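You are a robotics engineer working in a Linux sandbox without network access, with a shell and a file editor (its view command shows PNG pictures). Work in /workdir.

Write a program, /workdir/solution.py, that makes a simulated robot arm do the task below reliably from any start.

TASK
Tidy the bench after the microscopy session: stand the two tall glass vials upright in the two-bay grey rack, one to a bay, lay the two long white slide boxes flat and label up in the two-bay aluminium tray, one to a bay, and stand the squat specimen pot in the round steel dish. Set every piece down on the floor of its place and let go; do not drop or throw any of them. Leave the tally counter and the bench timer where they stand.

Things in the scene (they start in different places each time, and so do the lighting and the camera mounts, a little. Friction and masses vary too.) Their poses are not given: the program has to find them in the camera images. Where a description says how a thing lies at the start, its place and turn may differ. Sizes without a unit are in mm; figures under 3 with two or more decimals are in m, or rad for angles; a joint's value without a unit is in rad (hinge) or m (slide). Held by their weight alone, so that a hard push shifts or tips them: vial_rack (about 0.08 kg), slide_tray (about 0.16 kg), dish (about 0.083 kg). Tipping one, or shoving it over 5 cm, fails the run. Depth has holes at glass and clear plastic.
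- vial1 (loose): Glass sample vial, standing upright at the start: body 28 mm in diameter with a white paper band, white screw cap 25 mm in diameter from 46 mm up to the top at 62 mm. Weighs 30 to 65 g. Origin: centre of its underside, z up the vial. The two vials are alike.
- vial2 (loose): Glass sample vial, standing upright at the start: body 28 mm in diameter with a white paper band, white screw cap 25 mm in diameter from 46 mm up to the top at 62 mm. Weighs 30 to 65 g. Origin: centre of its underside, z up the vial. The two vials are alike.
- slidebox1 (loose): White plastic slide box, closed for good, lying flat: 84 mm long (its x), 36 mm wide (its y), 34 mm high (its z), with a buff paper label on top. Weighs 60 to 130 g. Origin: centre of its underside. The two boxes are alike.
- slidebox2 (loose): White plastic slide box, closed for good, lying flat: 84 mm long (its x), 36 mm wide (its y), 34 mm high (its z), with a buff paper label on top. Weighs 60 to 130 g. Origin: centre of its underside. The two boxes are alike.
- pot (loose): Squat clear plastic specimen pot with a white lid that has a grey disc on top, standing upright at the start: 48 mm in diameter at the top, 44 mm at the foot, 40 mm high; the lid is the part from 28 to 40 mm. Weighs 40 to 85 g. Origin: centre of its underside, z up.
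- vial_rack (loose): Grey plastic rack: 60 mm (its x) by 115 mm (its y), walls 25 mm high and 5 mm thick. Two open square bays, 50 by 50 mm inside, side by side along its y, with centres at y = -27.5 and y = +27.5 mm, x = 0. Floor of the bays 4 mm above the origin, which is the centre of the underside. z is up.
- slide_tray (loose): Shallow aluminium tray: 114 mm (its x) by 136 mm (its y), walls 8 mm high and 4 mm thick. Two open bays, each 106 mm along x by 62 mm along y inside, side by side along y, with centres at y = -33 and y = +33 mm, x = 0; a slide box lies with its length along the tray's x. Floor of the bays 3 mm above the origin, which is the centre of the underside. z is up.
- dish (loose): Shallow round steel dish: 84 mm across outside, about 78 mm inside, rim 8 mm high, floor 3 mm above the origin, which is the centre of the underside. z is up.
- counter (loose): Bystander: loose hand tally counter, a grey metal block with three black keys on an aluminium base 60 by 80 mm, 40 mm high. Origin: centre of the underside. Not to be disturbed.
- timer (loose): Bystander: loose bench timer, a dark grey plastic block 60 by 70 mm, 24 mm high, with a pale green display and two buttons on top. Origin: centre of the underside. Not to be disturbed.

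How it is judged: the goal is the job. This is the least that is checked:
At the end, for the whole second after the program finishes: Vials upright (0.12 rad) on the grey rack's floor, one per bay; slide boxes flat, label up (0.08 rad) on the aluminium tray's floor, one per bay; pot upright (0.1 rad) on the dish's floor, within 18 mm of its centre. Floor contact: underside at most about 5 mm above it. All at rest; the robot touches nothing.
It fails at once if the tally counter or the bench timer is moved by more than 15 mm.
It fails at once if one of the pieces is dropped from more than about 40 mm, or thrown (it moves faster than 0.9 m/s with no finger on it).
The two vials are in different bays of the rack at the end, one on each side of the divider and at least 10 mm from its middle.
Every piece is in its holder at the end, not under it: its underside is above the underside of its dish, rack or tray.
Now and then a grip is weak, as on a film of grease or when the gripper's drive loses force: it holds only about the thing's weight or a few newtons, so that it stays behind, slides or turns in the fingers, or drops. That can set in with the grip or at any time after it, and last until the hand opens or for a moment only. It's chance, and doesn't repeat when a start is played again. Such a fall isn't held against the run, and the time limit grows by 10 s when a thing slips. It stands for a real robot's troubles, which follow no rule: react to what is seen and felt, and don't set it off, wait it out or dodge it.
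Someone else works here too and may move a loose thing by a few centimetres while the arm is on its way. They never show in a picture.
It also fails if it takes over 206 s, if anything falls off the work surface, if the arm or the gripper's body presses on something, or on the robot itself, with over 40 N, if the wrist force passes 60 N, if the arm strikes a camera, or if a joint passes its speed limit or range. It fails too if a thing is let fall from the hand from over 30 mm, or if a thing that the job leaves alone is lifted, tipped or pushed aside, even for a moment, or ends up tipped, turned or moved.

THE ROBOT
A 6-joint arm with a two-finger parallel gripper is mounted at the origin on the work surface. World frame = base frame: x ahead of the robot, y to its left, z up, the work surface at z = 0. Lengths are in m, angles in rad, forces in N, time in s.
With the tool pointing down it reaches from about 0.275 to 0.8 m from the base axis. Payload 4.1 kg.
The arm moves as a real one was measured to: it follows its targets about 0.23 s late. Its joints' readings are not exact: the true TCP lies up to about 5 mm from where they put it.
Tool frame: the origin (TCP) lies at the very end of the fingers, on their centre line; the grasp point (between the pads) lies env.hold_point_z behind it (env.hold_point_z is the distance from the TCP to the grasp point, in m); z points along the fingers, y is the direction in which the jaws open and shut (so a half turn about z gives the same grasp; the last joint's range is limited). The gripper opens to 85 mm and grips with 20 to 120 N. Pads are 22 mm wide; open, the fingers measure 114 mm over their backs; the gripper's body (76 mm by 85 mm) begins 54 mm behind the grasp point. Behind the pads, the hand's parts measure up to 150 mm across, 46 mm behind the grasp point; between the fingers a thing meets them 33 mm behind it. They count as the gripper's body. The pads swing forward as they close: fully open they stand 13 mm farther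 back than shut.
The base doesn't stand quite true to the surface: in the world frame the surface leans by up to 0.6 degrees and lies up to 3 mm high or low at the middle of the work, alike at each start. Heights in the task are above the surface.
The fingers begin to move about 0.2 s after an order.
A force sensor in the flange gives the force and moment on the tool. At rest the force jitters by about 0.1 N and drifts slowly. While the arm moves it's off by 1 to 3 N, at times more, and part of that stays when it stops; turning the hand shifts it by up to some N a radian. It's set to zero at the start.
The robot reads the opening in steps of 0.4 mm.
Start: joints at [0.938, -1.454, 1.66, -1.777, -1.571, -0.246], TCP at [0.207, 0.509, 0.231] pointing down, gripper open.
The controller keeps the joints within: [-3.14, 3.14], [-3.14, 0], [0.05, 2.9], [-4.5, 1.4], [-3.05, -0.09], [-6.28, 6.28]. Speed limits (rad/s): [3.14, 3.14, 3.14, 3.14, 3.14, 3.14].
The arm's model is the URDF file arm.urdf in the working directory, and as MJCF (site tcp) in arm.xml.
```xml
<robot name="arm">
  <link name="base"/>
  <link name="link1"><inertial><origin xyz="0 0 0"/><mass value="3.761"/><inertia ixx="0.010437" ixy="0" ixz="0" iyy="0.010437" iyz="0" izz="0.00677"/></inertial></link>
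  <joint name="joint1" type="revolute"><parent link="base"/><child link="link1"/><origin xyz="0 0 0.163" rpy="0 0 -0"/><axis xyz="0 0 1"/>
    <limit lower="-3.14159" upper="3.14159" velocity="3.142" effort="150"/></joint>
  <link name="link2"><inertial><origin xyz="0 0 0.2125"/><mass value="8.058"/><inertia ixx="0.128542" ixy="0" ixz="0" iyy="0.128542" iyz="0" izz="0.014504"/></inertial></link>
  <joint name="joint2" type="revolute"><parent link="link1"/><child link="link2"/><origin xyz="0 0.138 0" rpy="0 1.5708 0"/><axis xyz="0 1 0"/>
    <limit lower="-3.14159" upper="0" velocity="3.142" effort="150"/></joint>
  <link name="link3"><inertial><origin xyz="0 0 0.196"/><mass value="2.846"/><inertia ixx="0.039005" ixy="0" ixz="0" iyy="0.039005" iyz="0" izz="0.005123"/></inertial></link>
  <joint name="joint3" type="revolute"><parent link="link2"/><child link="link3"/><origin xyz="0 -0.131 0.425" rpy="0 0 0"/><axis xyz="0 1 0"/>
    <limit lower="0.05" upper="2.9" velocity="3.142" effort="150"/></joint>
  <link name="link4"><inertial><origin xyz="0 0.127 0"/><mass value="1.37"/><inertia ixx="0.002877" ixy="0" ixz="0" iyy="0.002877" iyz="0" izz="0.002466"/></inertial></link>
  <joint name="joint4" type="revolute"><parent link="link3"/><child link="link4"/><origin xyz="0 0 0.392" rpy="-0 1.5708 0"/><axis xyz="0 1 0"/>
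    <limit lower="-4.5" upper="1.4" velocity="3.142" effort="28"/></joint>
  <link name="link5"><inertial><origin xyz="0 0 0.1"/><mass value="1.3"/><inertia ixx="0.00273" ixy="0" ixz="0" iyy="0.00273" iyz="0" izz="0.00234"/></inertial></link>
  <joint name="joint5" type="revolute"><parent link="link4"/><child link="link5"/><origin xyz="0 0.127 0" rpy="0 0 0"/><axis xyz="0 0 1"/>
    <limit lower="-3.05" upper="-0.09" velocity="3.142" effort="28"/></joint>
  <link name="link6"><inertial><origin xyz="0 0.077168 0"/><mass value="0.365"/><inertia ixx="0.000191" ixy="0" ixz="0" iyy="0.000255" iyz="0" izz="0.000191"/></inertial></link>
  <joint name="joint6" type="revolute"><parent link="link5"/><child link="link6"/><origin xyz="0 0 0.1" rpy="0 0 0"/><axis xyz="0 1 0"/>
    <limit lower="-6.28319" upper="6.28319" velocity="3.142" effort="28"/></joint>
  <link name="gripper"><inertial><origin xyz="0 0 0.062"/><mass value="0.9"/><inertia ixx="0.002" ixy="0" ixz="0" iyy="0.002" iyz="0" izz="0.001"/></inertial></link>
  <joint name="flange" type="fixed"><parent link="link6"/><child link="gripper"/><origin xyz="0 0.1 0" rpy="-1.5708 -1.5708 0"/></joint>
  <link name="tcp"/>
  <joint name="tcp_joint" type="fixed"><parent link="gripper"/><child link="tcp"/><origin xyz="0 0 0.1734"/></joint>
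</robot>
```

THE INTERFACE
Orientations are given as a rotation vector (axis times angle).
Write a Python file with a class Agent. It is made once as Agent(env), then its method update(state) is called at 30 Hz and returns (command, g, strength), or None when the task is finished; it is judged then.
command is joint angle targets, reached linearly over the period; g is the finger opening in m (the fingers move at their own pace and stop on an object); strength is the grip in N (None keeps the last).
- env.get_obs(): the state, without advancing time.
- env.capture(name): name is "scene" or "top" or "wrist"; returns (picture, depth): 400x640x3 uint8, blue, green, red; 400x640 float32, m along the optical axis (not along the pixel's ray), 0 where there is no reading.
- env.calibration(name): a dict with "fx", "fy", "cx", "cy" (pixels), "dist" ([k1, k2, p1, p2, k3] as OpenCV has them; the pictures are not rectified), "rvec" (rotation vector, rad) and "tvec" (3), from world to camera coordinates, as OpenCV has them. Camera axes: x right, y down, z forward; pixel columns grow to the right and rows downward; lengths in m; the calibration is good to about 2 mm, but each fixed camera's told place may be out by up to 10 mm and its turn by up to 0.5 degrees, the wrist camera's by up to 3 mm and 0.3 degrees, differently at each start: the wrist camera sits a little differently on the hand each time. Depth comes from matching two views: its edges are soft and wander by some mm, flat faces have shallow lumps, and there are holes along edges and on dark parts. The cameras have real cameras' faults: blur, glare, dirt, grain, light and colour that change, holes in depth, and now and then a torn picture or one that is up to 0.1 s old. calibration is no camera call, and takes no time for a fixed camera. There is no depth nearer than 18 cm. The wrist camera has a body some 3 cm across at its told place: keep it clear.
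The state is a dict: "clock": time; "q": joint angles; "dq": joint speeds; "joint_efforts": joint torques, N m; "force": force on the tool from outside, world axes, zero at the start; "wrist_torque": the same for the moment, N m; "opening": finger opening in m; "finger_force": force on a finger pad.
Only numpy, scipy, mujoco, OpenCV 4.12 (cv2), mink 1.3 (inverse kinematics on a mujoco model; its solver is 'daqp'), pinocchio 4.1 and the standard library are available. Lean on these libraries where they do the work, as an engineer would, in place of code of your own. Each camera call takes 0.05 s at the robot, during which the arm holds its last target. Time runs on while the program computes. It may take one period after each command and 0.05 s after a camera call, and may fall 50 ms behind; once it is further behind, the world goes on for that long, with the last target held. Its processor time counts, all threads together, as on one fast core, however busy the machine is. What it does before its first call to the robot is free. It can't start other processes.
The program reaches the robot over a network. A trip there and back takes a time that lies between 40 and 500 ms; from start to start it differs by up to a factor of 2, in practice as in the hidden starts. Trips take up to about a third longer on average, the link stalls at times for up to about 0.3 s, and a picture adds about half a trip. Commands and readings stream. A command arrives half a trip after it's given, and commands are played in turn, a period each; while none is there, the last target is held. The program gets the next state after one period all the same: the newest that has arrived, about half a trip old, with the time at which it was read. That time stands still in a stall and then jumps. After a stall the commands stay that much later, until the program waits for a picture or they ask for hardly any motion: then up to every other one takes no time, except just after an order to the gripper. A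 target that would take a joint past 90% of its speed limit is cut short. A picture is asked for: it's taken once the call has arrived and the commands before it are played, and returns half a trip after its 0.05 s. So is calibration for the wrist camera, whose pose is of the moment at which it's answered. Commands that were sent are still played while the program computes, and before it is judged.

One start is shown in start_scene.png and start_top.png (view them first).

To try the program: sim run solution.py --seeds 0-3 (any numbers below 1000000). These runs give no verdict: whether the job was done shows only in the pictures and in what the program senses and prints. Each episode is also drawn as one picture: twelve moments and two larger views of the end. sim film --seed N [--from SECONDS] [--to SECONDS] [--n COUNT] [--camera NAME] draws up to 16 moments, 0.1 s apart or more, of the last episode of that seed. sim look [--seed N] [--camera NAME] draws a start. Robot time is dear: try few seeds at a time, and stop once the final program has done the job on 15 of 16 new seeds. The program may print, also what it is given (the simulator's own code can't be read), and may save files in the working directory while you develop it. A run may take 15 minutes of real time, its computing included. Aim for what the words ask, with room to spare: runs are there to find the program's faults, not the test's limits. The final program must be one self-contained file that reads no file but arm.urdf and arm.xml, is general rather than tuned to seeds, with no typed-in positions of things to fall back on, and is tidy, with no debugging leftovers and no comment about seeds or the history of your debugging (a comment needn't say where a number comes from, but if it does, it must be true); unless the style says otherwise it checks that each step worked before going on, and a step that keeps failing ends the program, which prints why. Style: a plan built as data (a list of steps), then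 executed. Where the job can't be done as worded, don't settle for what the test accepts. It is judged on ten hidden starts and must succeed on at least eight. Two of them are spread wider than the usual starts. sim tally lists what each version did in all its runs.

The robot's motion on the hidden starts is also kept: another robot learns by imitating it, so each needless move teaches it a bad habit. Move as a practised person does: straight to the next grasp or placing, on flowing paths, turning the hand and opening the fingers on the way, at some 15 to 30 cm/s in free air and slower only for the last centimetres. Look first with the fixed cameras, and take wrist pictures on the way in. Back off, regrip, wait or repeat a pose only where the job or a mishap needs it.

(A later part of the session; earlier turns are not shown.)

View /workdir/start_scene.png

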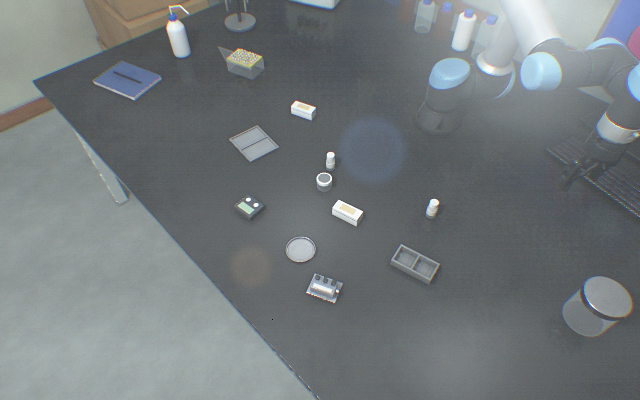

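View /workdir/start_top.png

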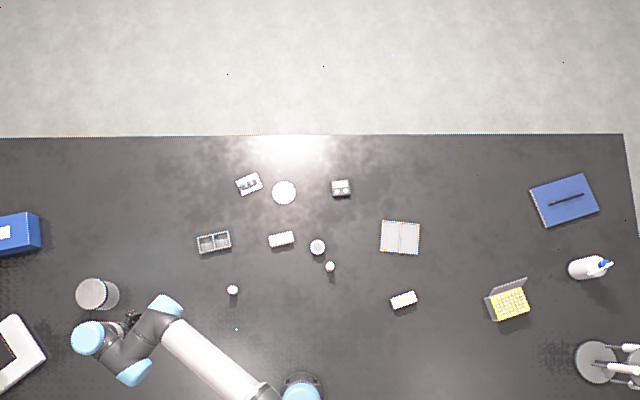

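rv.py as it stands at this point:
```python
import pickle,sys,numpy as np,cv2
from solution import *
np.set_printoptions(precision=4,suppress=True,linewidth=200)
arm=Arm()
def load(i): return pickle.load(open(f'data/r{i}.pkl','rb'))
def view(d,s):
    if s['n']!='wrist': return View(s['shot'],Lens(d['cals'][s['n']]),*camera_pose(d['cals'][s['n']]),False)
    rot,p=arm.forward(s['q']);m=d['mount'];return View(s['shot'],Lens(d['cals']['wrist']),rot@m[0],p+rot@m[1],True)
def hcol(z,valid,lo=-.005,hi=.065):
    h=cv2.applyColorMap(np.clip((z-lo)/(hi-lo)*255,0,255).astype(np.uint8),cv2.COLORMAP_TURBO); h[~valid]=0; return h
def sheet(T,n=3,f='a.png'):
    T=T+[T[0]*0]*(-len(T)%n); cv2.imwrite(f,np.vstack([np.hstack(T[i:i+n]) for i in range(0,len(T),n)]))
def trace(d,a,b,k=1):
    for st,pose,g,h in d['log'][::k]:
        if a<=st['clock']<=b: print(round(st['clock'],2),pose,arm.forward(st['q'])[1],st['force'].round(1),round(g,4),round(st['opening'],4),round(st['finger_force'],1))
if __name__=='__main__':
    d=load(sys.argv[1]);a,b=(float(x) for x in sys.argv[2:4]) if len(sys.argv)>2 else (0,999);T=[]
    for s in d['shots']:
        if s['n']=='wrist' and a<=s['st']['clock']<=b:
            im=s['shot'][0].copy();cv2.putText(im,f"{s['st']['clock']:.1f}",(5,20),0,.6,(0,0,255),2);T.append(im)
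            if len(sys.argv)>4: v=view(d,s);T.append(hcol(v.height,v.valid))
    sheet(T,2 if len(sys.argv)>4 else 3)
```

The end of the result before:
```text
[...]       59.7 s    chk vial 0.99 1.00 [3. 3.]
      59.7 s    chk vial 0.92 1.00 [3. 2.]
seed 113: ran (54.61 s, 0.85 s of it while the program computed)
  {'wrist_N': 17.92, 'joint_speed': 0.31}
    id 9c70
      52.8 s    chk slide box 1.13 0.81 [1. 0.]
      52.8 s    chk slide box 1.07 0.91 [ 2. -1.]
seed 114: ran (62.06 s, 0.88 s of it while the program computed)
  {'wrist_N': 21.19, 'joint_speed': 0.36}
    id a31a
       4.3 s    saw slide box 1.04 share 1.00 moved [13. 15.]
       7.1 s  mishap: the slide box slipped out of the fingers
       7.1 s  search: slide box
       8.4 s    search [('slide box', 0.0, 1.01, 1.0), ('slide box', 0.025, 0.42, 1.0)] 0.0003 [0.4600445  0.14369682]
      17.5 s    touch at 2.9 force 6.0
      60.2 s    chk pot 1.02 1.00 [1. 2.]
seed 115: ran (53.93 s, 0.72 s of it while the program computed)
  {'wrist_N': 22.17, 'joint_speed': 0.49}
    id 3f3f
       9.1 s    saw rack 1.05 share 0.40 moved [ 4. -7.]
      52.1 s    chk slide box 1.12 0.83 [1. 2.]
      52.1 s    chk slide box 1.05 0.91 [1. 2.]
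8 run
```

```bash
cd /workdir; grep -B2 "slipped" o.txt; python -c "
from rv import *
trace(load('72e4'),5.3,6.7,2);print();trace(load('5a2a'),16.5,18,2);print();trace(load('01eb'),5.4,6.7,2);print();trace(load('a31a'),5.9,7.3,2);print();trace(load('72e4'),45,48.5,5);print();trace(load('5a2a'),60,63.3,5)
T=[s['shot'][0] for s in load('72e4')['shots'] if 18<s['st']['clock']<19 or 43<s['st']['clock']<46]+[s['shot'][0] for s in load('aec1')['shots'] if 54<s['st']['clock']<57]+[s['shot'][0] for s in load('5a2a')['shots'] if 58<s['st']['clock']<61]
sheet(T)
d=load('aec1');SH={s.name:s for s in INVENTORY}
for s in d['shots']:
  if 54<s['st']['clock']<57:
    print(s['n'],[ (round(float(t.score),2),round(sh,2)) for t,sh in [view(d,s).find(VIAL,xy,.03,0,b) for n,xy,y,b in s['things'] if n=='vial']])
"
```

View /workdir/a.png

```text
       5.7 s    gap 0.013 grip 0.0355 20.7 [-0.8 -0.4  2.4]
       5.7 s  place: slide box
       6.5 s  mishap: the slide box slipped out of the fingers
--
      16.9 s    gap 0.013 grip 0.0355 20.7 [-1.   0.5  4.7]
      16.9 s  place: slide box
      17.8 s  mishap: the slide box slipped out of the fingers
--
       5.7 s    gap 0.013 grip 0.0355 20.2 [2.4 0.4 3.3]
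       5.7 s  place: slide box
       6.5 s  mishap: the slide box slipped out of the fingers
--
       6.3 s    gap 0.013 grip 0.0355 22.6 [-4.4 -0.4 22.2]
       6.3 s  place: slide box
       7.1 s  mishap: the slide box slipped out of the fingers
5.35 [0.3937 0.2106 0.0139 2.6398 0.    ] [0.3937 0.2106 0.0157] [-1.7 -1.3 -0.1] 0.0 0.0621 0.0
5.42 [0.3937 0.2106 0.0139 2.6398 0.    ] [0.3937 0.2106 0.0149] [-1.4 -1.7 -0.1] 0.0 0.0621 0.0
5.49 [0.3937 0.2106 0.0139 2.6398 0.    ] [0.3937 0.2106 0.0145] [-1.7 -1.8 -0.1] 0.0 0.0607 0.0
5.56 [0.3937 0.2106 0.0139 2.6398 0.    ] [0.3937 0.2106 0.0142] [-1.8 -1.8  0.2] 0.0 0.0515 0.0
5.62 [0.3937 0.2106 0.0139 2.6398 0.    ] [0.3937 0.2106 0.0141] [-1.7 -1.7 -0.2] 0.0 0.0412 0.0
5.68 [0.3937 0.2106 0.014  2.6398 0.    ] [0.3939 0.2107 0.0142] [-2.3 -1.7  2.6] 0.0 0.0355 20.7
5.76 [0.3937 0.2106 0.015  2.6398 0.    ] [0.3939 0.2107 0.0142] [-2.6 -2.   4.8] 0.0 0.0355 20.8
5.83 [0.3937 0.2106 0.0182 2.6398 0.    ] [0.3939 0.2107 0.0142] [-2.9 -2.2  5.3] 0.0 0.0355 20.9
5.89 [0.3937 0.2106 0.0244 2.6398 0.    ] [0.3939 0.2107 0.0141] [-1.4 -1.9  1.9] 0.0 0.0355 20.6
5.96 [0.3937 0.2106 0.0337 2.6398 0.    ] [0.3938 0.2107 0.014 ] [-1.5 -1.6  0.4] 0.0 0.0359 6.3
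6.02 [0.3937 0.2106 0.0462 2.6398 0.    ] [0.3938 0.2106 0.014 ] [-1.6 -1.5 -0.1] 0.0 0.0359 4.3
6.08 [0.3937 0.2106 0.0617 2.6398 0.    ] [0.3937 0.2106 0.0144] [-2.  -1.7 -1. ] 0.0 0.0359 3.9
6.16 [0.3939 0.2102 0.0792 2.6402 0.    ] [0.3936 0.2106 0.016 ] [-1.9 -1.1 -1.6] 0.0 0.0359 3.7
6.22 [0.3954 0.2059 0.0963 2.6445 0.    ] [0.3936 0.2106 0.0192] [-2.1 -1.  -1.5] 0.0 0.0359 3.2
6.29 [0.3991 0.1958 0.11   2.6545 0.    ] [0.3936 0.2106 0.0247] [-1.6 -1.4 -1.4] 0.0 0.0359 1.6
6.36 [0.4044 0.181  0.1195 2.669  0.    ] [0.3938 0.2106 0.0328] [-2.1 -1.5 -1.6] 0.0 0.0348 5.7
6.42 [0.4102 0.1648 0.1263 2.6849 0.    ] [0.394  0.2106 0.0436] [-0.6 -1.2 -1.4] 0.0 0.0295 0.0
6.48 [0.4102 0.1648 0.1267 2.6849 0.    ] [0.3944 0.2104 0.055 ] [-1.1 -0.5 -1.9] 0.085 0.0202 0.0
6.56 [0.41   0.1654 0.1285 2.6849 0.    ] [0.3956 0.2084 0.0714] [-1.5  0.  -0.7] 0.085 0.0082 0.0
6.62 [0.4091 0.1681 0.1319 2.6849 0.    ] [0.3976 0.2036 0.0857] [-2.6  0.5  0.5] 0.085 0.0004 0.0
6.69 [0.4069 0.1742 0.1354 2.6849 0.    ] [0.4008 0.1953 0.0986] [-1.9 -1.4  1.1] 0.085 0.0 0.0

16.51 [0.4518 0.0649 0.014  1.6306 0.    ] [0.4518 0.0649 0.0176] [-0.1 -1.5  0. ] 0.0 0.0621 0.0
16.57 [0.4518 0.0649 0.014  1.6306 0.    ] [0.4518 0.0649 0.0162] [ 0.  -1.2  0.2] 0.0 0.0621 0.0
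16.63 [0.4518 0.0649 0.014  1.6306 0.    ] [0.4518 0.0649 0.0154] [-0.2 -0.9  0.3] 0.0 0.0621 0.0
16.71 [0.4518 0.0649 0.014  1.6306 0.    ] [0.4518 0.0649 0.0148] [ 0.3 -1.3  0.4] 0.0 0.0607 0.0
16.77 [0.4518 0.0649 0.014  1.6306 0.    ] [0.4518 0.0649 0.0145] [ 0.4 -1.   0.5] 0.0 0.0515 0.0
16.84 [0.4518 0.0649 0.014  1.6306 0.    ] [0.4518 0.0649 0.0143] [ 0.4 -1.2  0.5] 0.0 0.0412 0.0
16.91 [0.4518 0.0649 0.0141 1.6306 0.    ] [0.4519 0.0649 0.0143] [-1.1 -1.   5. ] 0.0 0.0355 20.7
16.98 [0.4518 0.0649 0.0151 1.6306 0.    ] [0.452  0.0649 0.0143] [-1.4 -1.2  5.5] 0.0 0.0355 20.7
17.04 [0.4518 0.0649 0.0183 1.6306 0.    ] [0.452  0.0649 0.0143] [-1.  -1.1  5.7] 0.0 0.0355 20.7
17.11 [0.4518 0.0649 0.0245 1.6306 0.    ] [0.452  0.0649 0.0143] [-1.1 -1.1  5.8] 0.0 0.0355 20.7
17.18 [0.4518 0.0649 0.0339 1.6306 0.    ] [0.452  0.0649 0.0143] [-1.3 -1.2  6. ] 0.0 0.0355 20.7
17.24 [0.4518 0.0649 0.0463 1.6306 0.    ] [0.452  0.0649 0.0143] [-1.4 -1.   6.1] 0.0 0.0355 20.8
17.31 [0.4518 0.0649 0.0618 1.6306 0.    ] [0.452  0.0649 0.0143] [-1.3 -1.1  6. ] 0.0 0.0355 20.8
17.38 [0.452  0.065  0.0794 1.633  0.    ] [0.452  0.0649 0.0144] [ 0.9 -1.3  1.7] 0.0 0.0355 20.3
17.44 [0.4541 0.0661 0.0973 1.6592 0.    ] [0.4517 0.0649 0.0146] [ 0.3 -1.3 -0.9] 0.0 0.0355 20.1
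17.51 [0.4591 0.0688 0.1119 1.72   0.    ] [0.4516 0.0649 0.0161] [-0.2 -1.3 -0.8] 0.0 0.0355 20.1
17.57 [0.4661 0.0725 0.1218 1.8044 0.    ] [0.4516 0.0649 0.0193] [-0.7 -0.7 -1.2] 0.0 0.0355 20.4
17.64 [0.4734 0.0764 0.1282 1.8911 0.    ] [0.4516 0.0649 0.0248] [-0.1 -0.3 -1.5] 0.0 0.0359 7.8
17.71 [0.4807 0.0803 0.1329 1.9778 0.    ] [0.4518 0.0649 0.0329] [-0.2 -0.3 -1.3] 0.0 0.0359 4.6
17.77 [0.4882 0.0843 0.1365 2.0644 0.    ] [0.4521 0.0648 0.0437] [-0.9 -2.  -1.3] 0.0 0.0302 0.0
17.84 [0.4879 0.0841 0.1365 2.0644 0.    ] [0.4526 0.0649 0.057 ] [-0.5 -2.4 -0.9] 0.085 0.0195 0.0
17.91 [0.4861 0.0832 0.1365 2.0644 0.    ] [0.4539 0.0654 0.0718] [ 0.5 -1.4  0.1] 0.085 0.0089 0.0
17.98 [0.482  0.081  0.1367 2.0644 0.    ] [0.4566 0.0666 0.0866] [ 0.2 -2.4  1.1] 0.085 0.0004 0.0

5.42 [0.4433 0.3002 0.0168 2.2559 0.    ] [0.4433 0.3002 0.0187] [-1.4  2.   0.2] 0.0 0.0621 0.0
5.49 [0.4433 0.3002 0.0168 2.2559 0.    ] [0.4433 0.3002 0.0179] [-1.4  2.5  0.2] 0.0 0.0621 0.0
5.56 [0.4433 0.3002 0.0168 2.2559 0.    ] [0.4433 0.3002 0.0174] [-1.4  2.1  0.4] 0.0 0.0536 0.0
5.62 [0.4433 0.3002 0.0168 2.2559 0.    ] [0.4433 0.3002 0.0172] [-1.2  2.2  0.4] 0.0 0.044 0.0
5.69 [0.4433 0.3002 0.0169 2.2559 0.    ] [0.4434 0.3002 0.0171] [0.7 2.1 3.3] 0.0 0.0355 20.2
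5.76 [0.4433 0.3002 0.0179 2.2559 0.    ] [0.4434 0.3003 0.0171] [-2.1  1.2  5.2] 0.0 0.0355 20.9
5.82 [0.4433 0.3002 0.0211 2.2559 0.    ] [0.4434 0.3003 0.0171] [-2.3  1.2  6. ] 0.0 0.0355 21.0
5.89 [0.4433 0.3002 0.0273 2.2559 0.    ] [0.4435 0.3003 0.0171] [-0.7  1.9  2.9] 0.0 0.0355 20.7
5.96 [0.4433 0.3002 0.0366 2.2559 0.    ] [0.4434 0.3003 0.017 ] [-0.8  1.5  0.8] 0.0 0.0359 9.4
6.03 [0.4433 0.3002 0.0491 2.2559 0.    ] [0.4434 0.3003 0.0169] [-0.6  1.7  0.8] 0.0 0.0359 3.7
6.09 [0.4433 0.3002 0.0646 2.2559 0.    ] [0.4433 0.3002 0.017 ] [-0.9  1.7  0.3] 0.0 0.0359 3.2
6.15 [0.4435 0.2996 0.0821 2.2577 0.    ] [0.4432 0.3002 0.0175] [-0.8  1.8  0.5] 0.0 0.0359 2.7
6.22 [0.4448 0.2951 0.0992 2.2705 0.    ] [0.4432 0.3002 0.0192] [-1.   1.6 -0.1] 0.0 0.0359 2.6
6.28 [0.4477 0.2847 0.1132 2.2995 0.    ] [0.4432 0.3002 0.0227] [-1.5  2.5 -1. ] 0.0 0.0359 2.0
6.36 [0.4519 0.2699 0.1232 2.3405 0.    ] [0.4432 0.3002 0.0294] [-1.4  1.9 -1.2] 0.0 0.0348 8.1
6.42 [0.4566 0.2535 0.1305 2.3858 0.    ] [0.4433 0.3002 0.0381] [-1.5  1.  -0.8] 0.0 0.0348 2.7
6.47 [0.4614 0.2364 0.136  2.4325 0.    ] [0.4435 0.3002 0.0465] [-1.4  1.1 -1.2] 0.0 0.0295 0.0
6.55 [0.4613 0.2368 0.136  2.4325 0.    ] [0.444  0.2997 0.0615] [-1.7  3.5 -1. ] 0.085 0.0174 0.0
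6.62 [0.4608 0.2386 0.1361 2.4325 0.    ] [0.4451 0.297  0.0781] [-2.3  3.1 -0.7] 0.085 0.0053 0.0
6.69 [0.4595 0.2431 0.1363 2.4325 0.    ] [0.447  0.2911 0.0924] [ 0.1  2.4 -0.2] 0.085 0.0 0.0

5.91 [0.461  0.1407 0.0133 1.7322 0.    ] [0.461  0.1407 0.0163] [0.  0.7 0.1] 0.0 0.0621 0.0
5.97 [0.461  0.1407 0.0133 1.7322 0.    ] [0.4609 0.1407 0.0151] [-0.3  1.2  0.1] 0.0 0.0621 0.0
6.03 [0.461  0.1407 0.0133 1.7322 0.    ] [0.4609 0.1407 0.0144] [-0.5  1.3  0.3] 0.0 0.0621 0.0
6.11 [0.461  0.1407 0.0133 1.7322 0.    ] [0.461  0.1407 0.0139] [-0.7  1.7 -0.3] 0.0 0.0596 0.0
6.17 [0.461  0.1407 0.0133 1.7322 0.    ] [0.461  0.1407 0.0136] [-0.8  1.5 -0.3] 0.0 0.0501 0.0
6.24 [0.461  0.1407 0.0133 1.7322 0.    ] [0.461  0.1407 0.0135] [-1.1  1.8 -0.5] 0.0 0.0401 0.0
6.31 [0.461  0.1407 0.0137 1.7322 0.    ] [0.4611 0.1407 0.0135] [-1.1  1.7  2.1] 0.0 0.0355 20.6
6.38 [0.461  0.1407 0.0156 1.7322 0.    ] [0.4611 0.1407 0.0135] [-2.1  1.6  4.4] 0.0 0.0355 20.9
6.44 [0.461  0.1407 0.0203 1.7322 0.    ] [0.4611 0.1407 0.0135] [-2.3  1.7  4.8] 0.0 0.0355 21.0
6.51 [0.461  0.1407 0.0281 1.7322 0.    ] [0.4611 0.1407 0.0135] [-0.8  1.6  2.1] 0.0 0.0355 20.7
6.57 [0.461  0.1407 0.0389 1.7322 0.    ] [0.4611 0.1407 0.0134] [-0.1  1.7  0.7] 0.0 0.0359 8.4
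6.64 [0.461  0.1407 0.0529 1.7322 0.    ] [0.4611 0.1407 0.0134] [-0.2  1.7  0.1] 0.0 0.0359 6.6
6.71 [0.461  0.1407 0.0697 1.7322 0.    ] [0.461  0.1407 0.0136] [-0.8  1.4 -1.3] 0.0 0.0359 6.4
6.78 [0.4613 0.1392 0.0877 1.7249 0.    ] [0.4609 0.1407 0.0146] [-0.5  1.5 -1.6] 0.0 0.0359 6.2
6.84 [0.4626 0.1331 0.1041 1.6939 0.    ] [0.4608 0.1407 0.0171] [-0.9  1.8 -1.4] 0.0 0.0359 5.6
6.91 [0.4653 0.121  0.117  1.6337 0.    ] [0.4608 0.1407 0.0217] [-0.6  0.9 -2. ] 0.0 0.0359 4.2
6.97 [0.4688 0.1054 0.1263 1.5566 0.    ] [0.4609 0.1407 0.0288] [-0.7  1.1 -2.3] 0.0 0.0348 8.5
7.04 [0.4725 0.0885 0.1331 1.4738 0.    ] [0.4611 0.1407 0.0386] [-1.1  1.9 -1.2] 0.0 0.0327 0.0
7.11 [0.4724 0.0889 0.1331 1.4738 0.    ] [0.4614 0.1405 0.051 ] [-0.6  2.5 -0.9] 0.085 0.022 0.0
7.17 [0.472  0.0908 0.1332 1.4738 0.    ] [0.462  0.1396 0.0654] [-1.3  3.3 -0.7] 0.085 0.0114 0.0
7.24 [0.471  0.0953 0.1336 1.4738 0.    ] [0.463  0.1364 0.0804] [0.3 2.6 0.2] 0.085 0.0011 0.0
7.3 [0.4694 0.1029 0.1346 1.4738 0.    ] [0.4645 0.1309 0.093 ] [-0.1  3.7  0.1] 0.085 0.0 0.0

45.07 [0.5599 0.2788 0.0363 3.009  0.    ] [0.5604 0.2767 0.1049] [-1.6 -1.7 -1. ] 0.0 0.0476 14.6
45.23 [0.5599 0.2788 0.0279 3.009  0.    ] [0.5604 0.2783 0.0732] [-2.6 -0.4 -1.1] 0.0 0.0476 14.6
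45.4 [0.5599 0.2788 0.0239 3.009  0.    ] [0.5601 0.2787 0.0487] [-1.5 -2.2 -1.8] 0.0 0.0476 14.6
45.57 [0.5599 0.2788 0.023  3.009  0.    ] [0.5599 0.2787 0.0346] [-2.  -1.9 -0.2] 0.0 0.0476 14.6
45.73 [0.5599 0.2788 0.0222 3.009  0.    ] [0.5598 0.2788 0.0273] [-2.4 -2.  -0.2] 0.0 0.0476 14.6
45.9 [0.5599 0.2788 0.0214 3.009  0.    ] [0.5598 0.2788 0.0242] [-1.9 -2.3 -1.6] 0.0 0.0476 14.6
46.06 [0.5599 0.2788 0.0205 3.009  0.    ] [0.5599 0.2788 0.0229] [-2.8 -2.4 -1. ] 0.0 0.0476 14.6
46.23 [0.5599 0.2788 0.0197 3.009  0.    ] [0.5599 0.2788 0.0219] [-2.4 -2.3 -0.9] 0.0 0.0476 14.6
46.4 [0.5599 0.2788 0.0189 3.009  0.    ] [0.5598 0.2788 0.021 ] [-2.7 -1.8 -1.1] 0.0 0.0476 14.6
46.57 [0.5599 0.2788 0.018  3.009  0.    ] [0.5599 0.2788 0.0202] [-2.5 -2.1 -1.3] 0.0 0.0476 14.6
46.73 [0.5599 0.2788 0.0172 3.009  0.    ] [0.5599 0.2788 0.0193] [-1.8 -1.9 -0.2] 0.0 0.0476 14.7
46.89 [0.5599 0.2788 0.0164 3.009  0.    ] [0.56   0.2788 0.0187] [-2.2 -3.   1.2] 0.0 0.0476 14.9
47.07 [0.5599 0.2788 0.0155 3.009  0.    ] [0.56   0.2788 0.0179] [-2.2 -3.   0.8] 0.0 0.0476 14.6
47.23 [0.5599 0.2788 0.0147 3.009  0.    ] [0.56   0.2788 0.017 ] [-2.5 -2.9  1.1] 0.0 0.0476 14.6
47.4 [0.5599 0.2788 0.0139 3.009  0.    ] [0.56   0.2788 0.0162] [-2.5 -3.3  0.8] 0.0 0.0476 14.6
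47.57 [0.5599 0.2788 0.013  3.009  0.    ] [0.56   0.2788 0.0153] [-2.6 -2.9  1.3] 0.0 0.0476 14.6
47.73 [0.5599 0.2788 0.0125 3.009  0.    ] [0.56   0.2788 0.0146] [-2.7 -2.6  1. ] 0.0 0.0476 14.6
47.9 [0.5599 0.2788 0.0125 3.009  0.    ] [0.56   0.2788 0.0137] [-3.  -2.5  1.4] 0.0 0.0476 14.6
48.07 [0.5599 0.2788 0.0135 3.009  0.    ] [0.56   0.2788 0.013 ] [-2.9 -2.4  1.3] 0.06 0.0476 14.6
48.23 [0.5599 0.2788 0.0135 3.009  0.    ] [0.56   0.2788 0.0128] [-2.2 -2.3 -0.1] 0.06 0.0476 14.5
48.4 [0.5599 0.2788 0.0139 3.009  0.    ] [0.5599 0.2788 0.0133] [-2.7 -2.5 -0.2] 0.06 0.0582 0.0

60.14 [0.5851 0.3922 0.043  4.3597 0.    ] [0.5851 0.3921 0.0458] [ 4.4 -0.8  0. ] 0.0 0.0273 7.2
60.31 [0.5851 0.3922 0.0421 4.3597 0.    ] [0.5851 0.3921 0.0449] [ 4.5 -0.7  0. ] 0.0 0.0273 7.2
60.47 [0.5851 0.3922 0.0413 4.3597 0.    ] [0.5851 0.3921 0.0442] [ 4.2 -0.  -0.2] 0.0 0.0273 7.2
60.64 [0.5851 0.3922 0.0405 4.3597 0.    ] [0.5851 0.3921 0.0433] [ 3.9 -0.3 -0.1] 0.0 0.0273 7.2
60.81 [0.5851 0.3922 0.0396 4.3597 0.    ] [0.5851 0.3921 0.0424] [ 4.1 -0.2  0.2] 0.0 0.0273 7.2
60.98 [0.5851 0.3922 0.0388 4.3597 0.    ] [0.5851 0.3921 0.0416] [ 4.4 -0.4 -0.3] 0.0 0.0273 7.2
61.14 [0.5851 0.3922 0.038  4.3597 0.    ] [0.5851 0.3921 0.0408] [ 4.1 -0.6  0.2] 0.0 0.0273 7.2
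61.31 [0.5851 0.3922 0.0371 4.3597 0.    ] [0.5851 0.3921 0.0399] [ 4.4 -0.6  0.4] 0.0 0.0273 7.2
61.48 [0.5851 0.3922 0.0363 4.3597 0.    ] [0.5851 0.3921 0.0391] [ 4.1 -0.7 -0. ] 0.0 0.0273 7.2
61.62 [0.5851 0.3922 0.0355 4.3597 0.    ] [0.5851 0.3921 0.0384] [ 5.  -0.4 -0.6] 0.0 0.0273 7.2
61.81 [0.5851 0.3922 0.0346 4.3597 0.    ] [0.5851 0.3922 0.0375] [ 4.3 -0.5  0.9] 0.0 0.0273 7.4
61.98 [0.5851 0.3922 0.0338 4.3597 0.    ] [0.5851 0.3922 0.0367] [ 4.3 -0.8  0.8] 0.0 0.0273 7.2
62.14 [0.5851 0.3922 0.033  4.3597 0.    ] [0.5851 0.3922 0.0359] [ 4.3 -0.7  0.8] 0.0 0.0273 7.2
62.31 [0.5851 0.3922 0.0321 4.3597 0.    ] [0.5851 0.3922 0.0351] [ 4.2 -0.6  0.4] 0.0 0.0273 7.2
62.48 [0.5851 0.3922 0.0315 4.3597 0.    ] [0.5852 0.3922 0.0342] [ 4.1 -0.7  0.5] 0.0 0.0273 7.2
62.64 [0.5851 0.3922 0.0315 4.3597 0.    ] [0.5851 0.3922 0.0334] [ 4.  -0.5  0.8] 0.0 0.0273 7.2
62.8 [0.5851 0.3922 0.0315 4.3597 0.    ] [0.5852 0.3922 0.0326] [ 4.3 -0.5  0.6] 0.0 0.0273 7.2
62.98 [0.5851 0.3922 0.0324 4.3597 0.    ] [0.5852 0.3922 0.0319] [4.4 0.2 1.1] 0.04 0.0273 7.2
63.14 [0.5851 0.3922 0.0324 4.3597 0.    ] [0.5851 0.3922 0.0316] [ 4.6 -0.   0.9] 0.04 0.0273 7.2
wrist [(0.92, 1.0), (0.0, 0.0)]
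top [(-0.0, -0.0), (-0.0, -0.0)]
```

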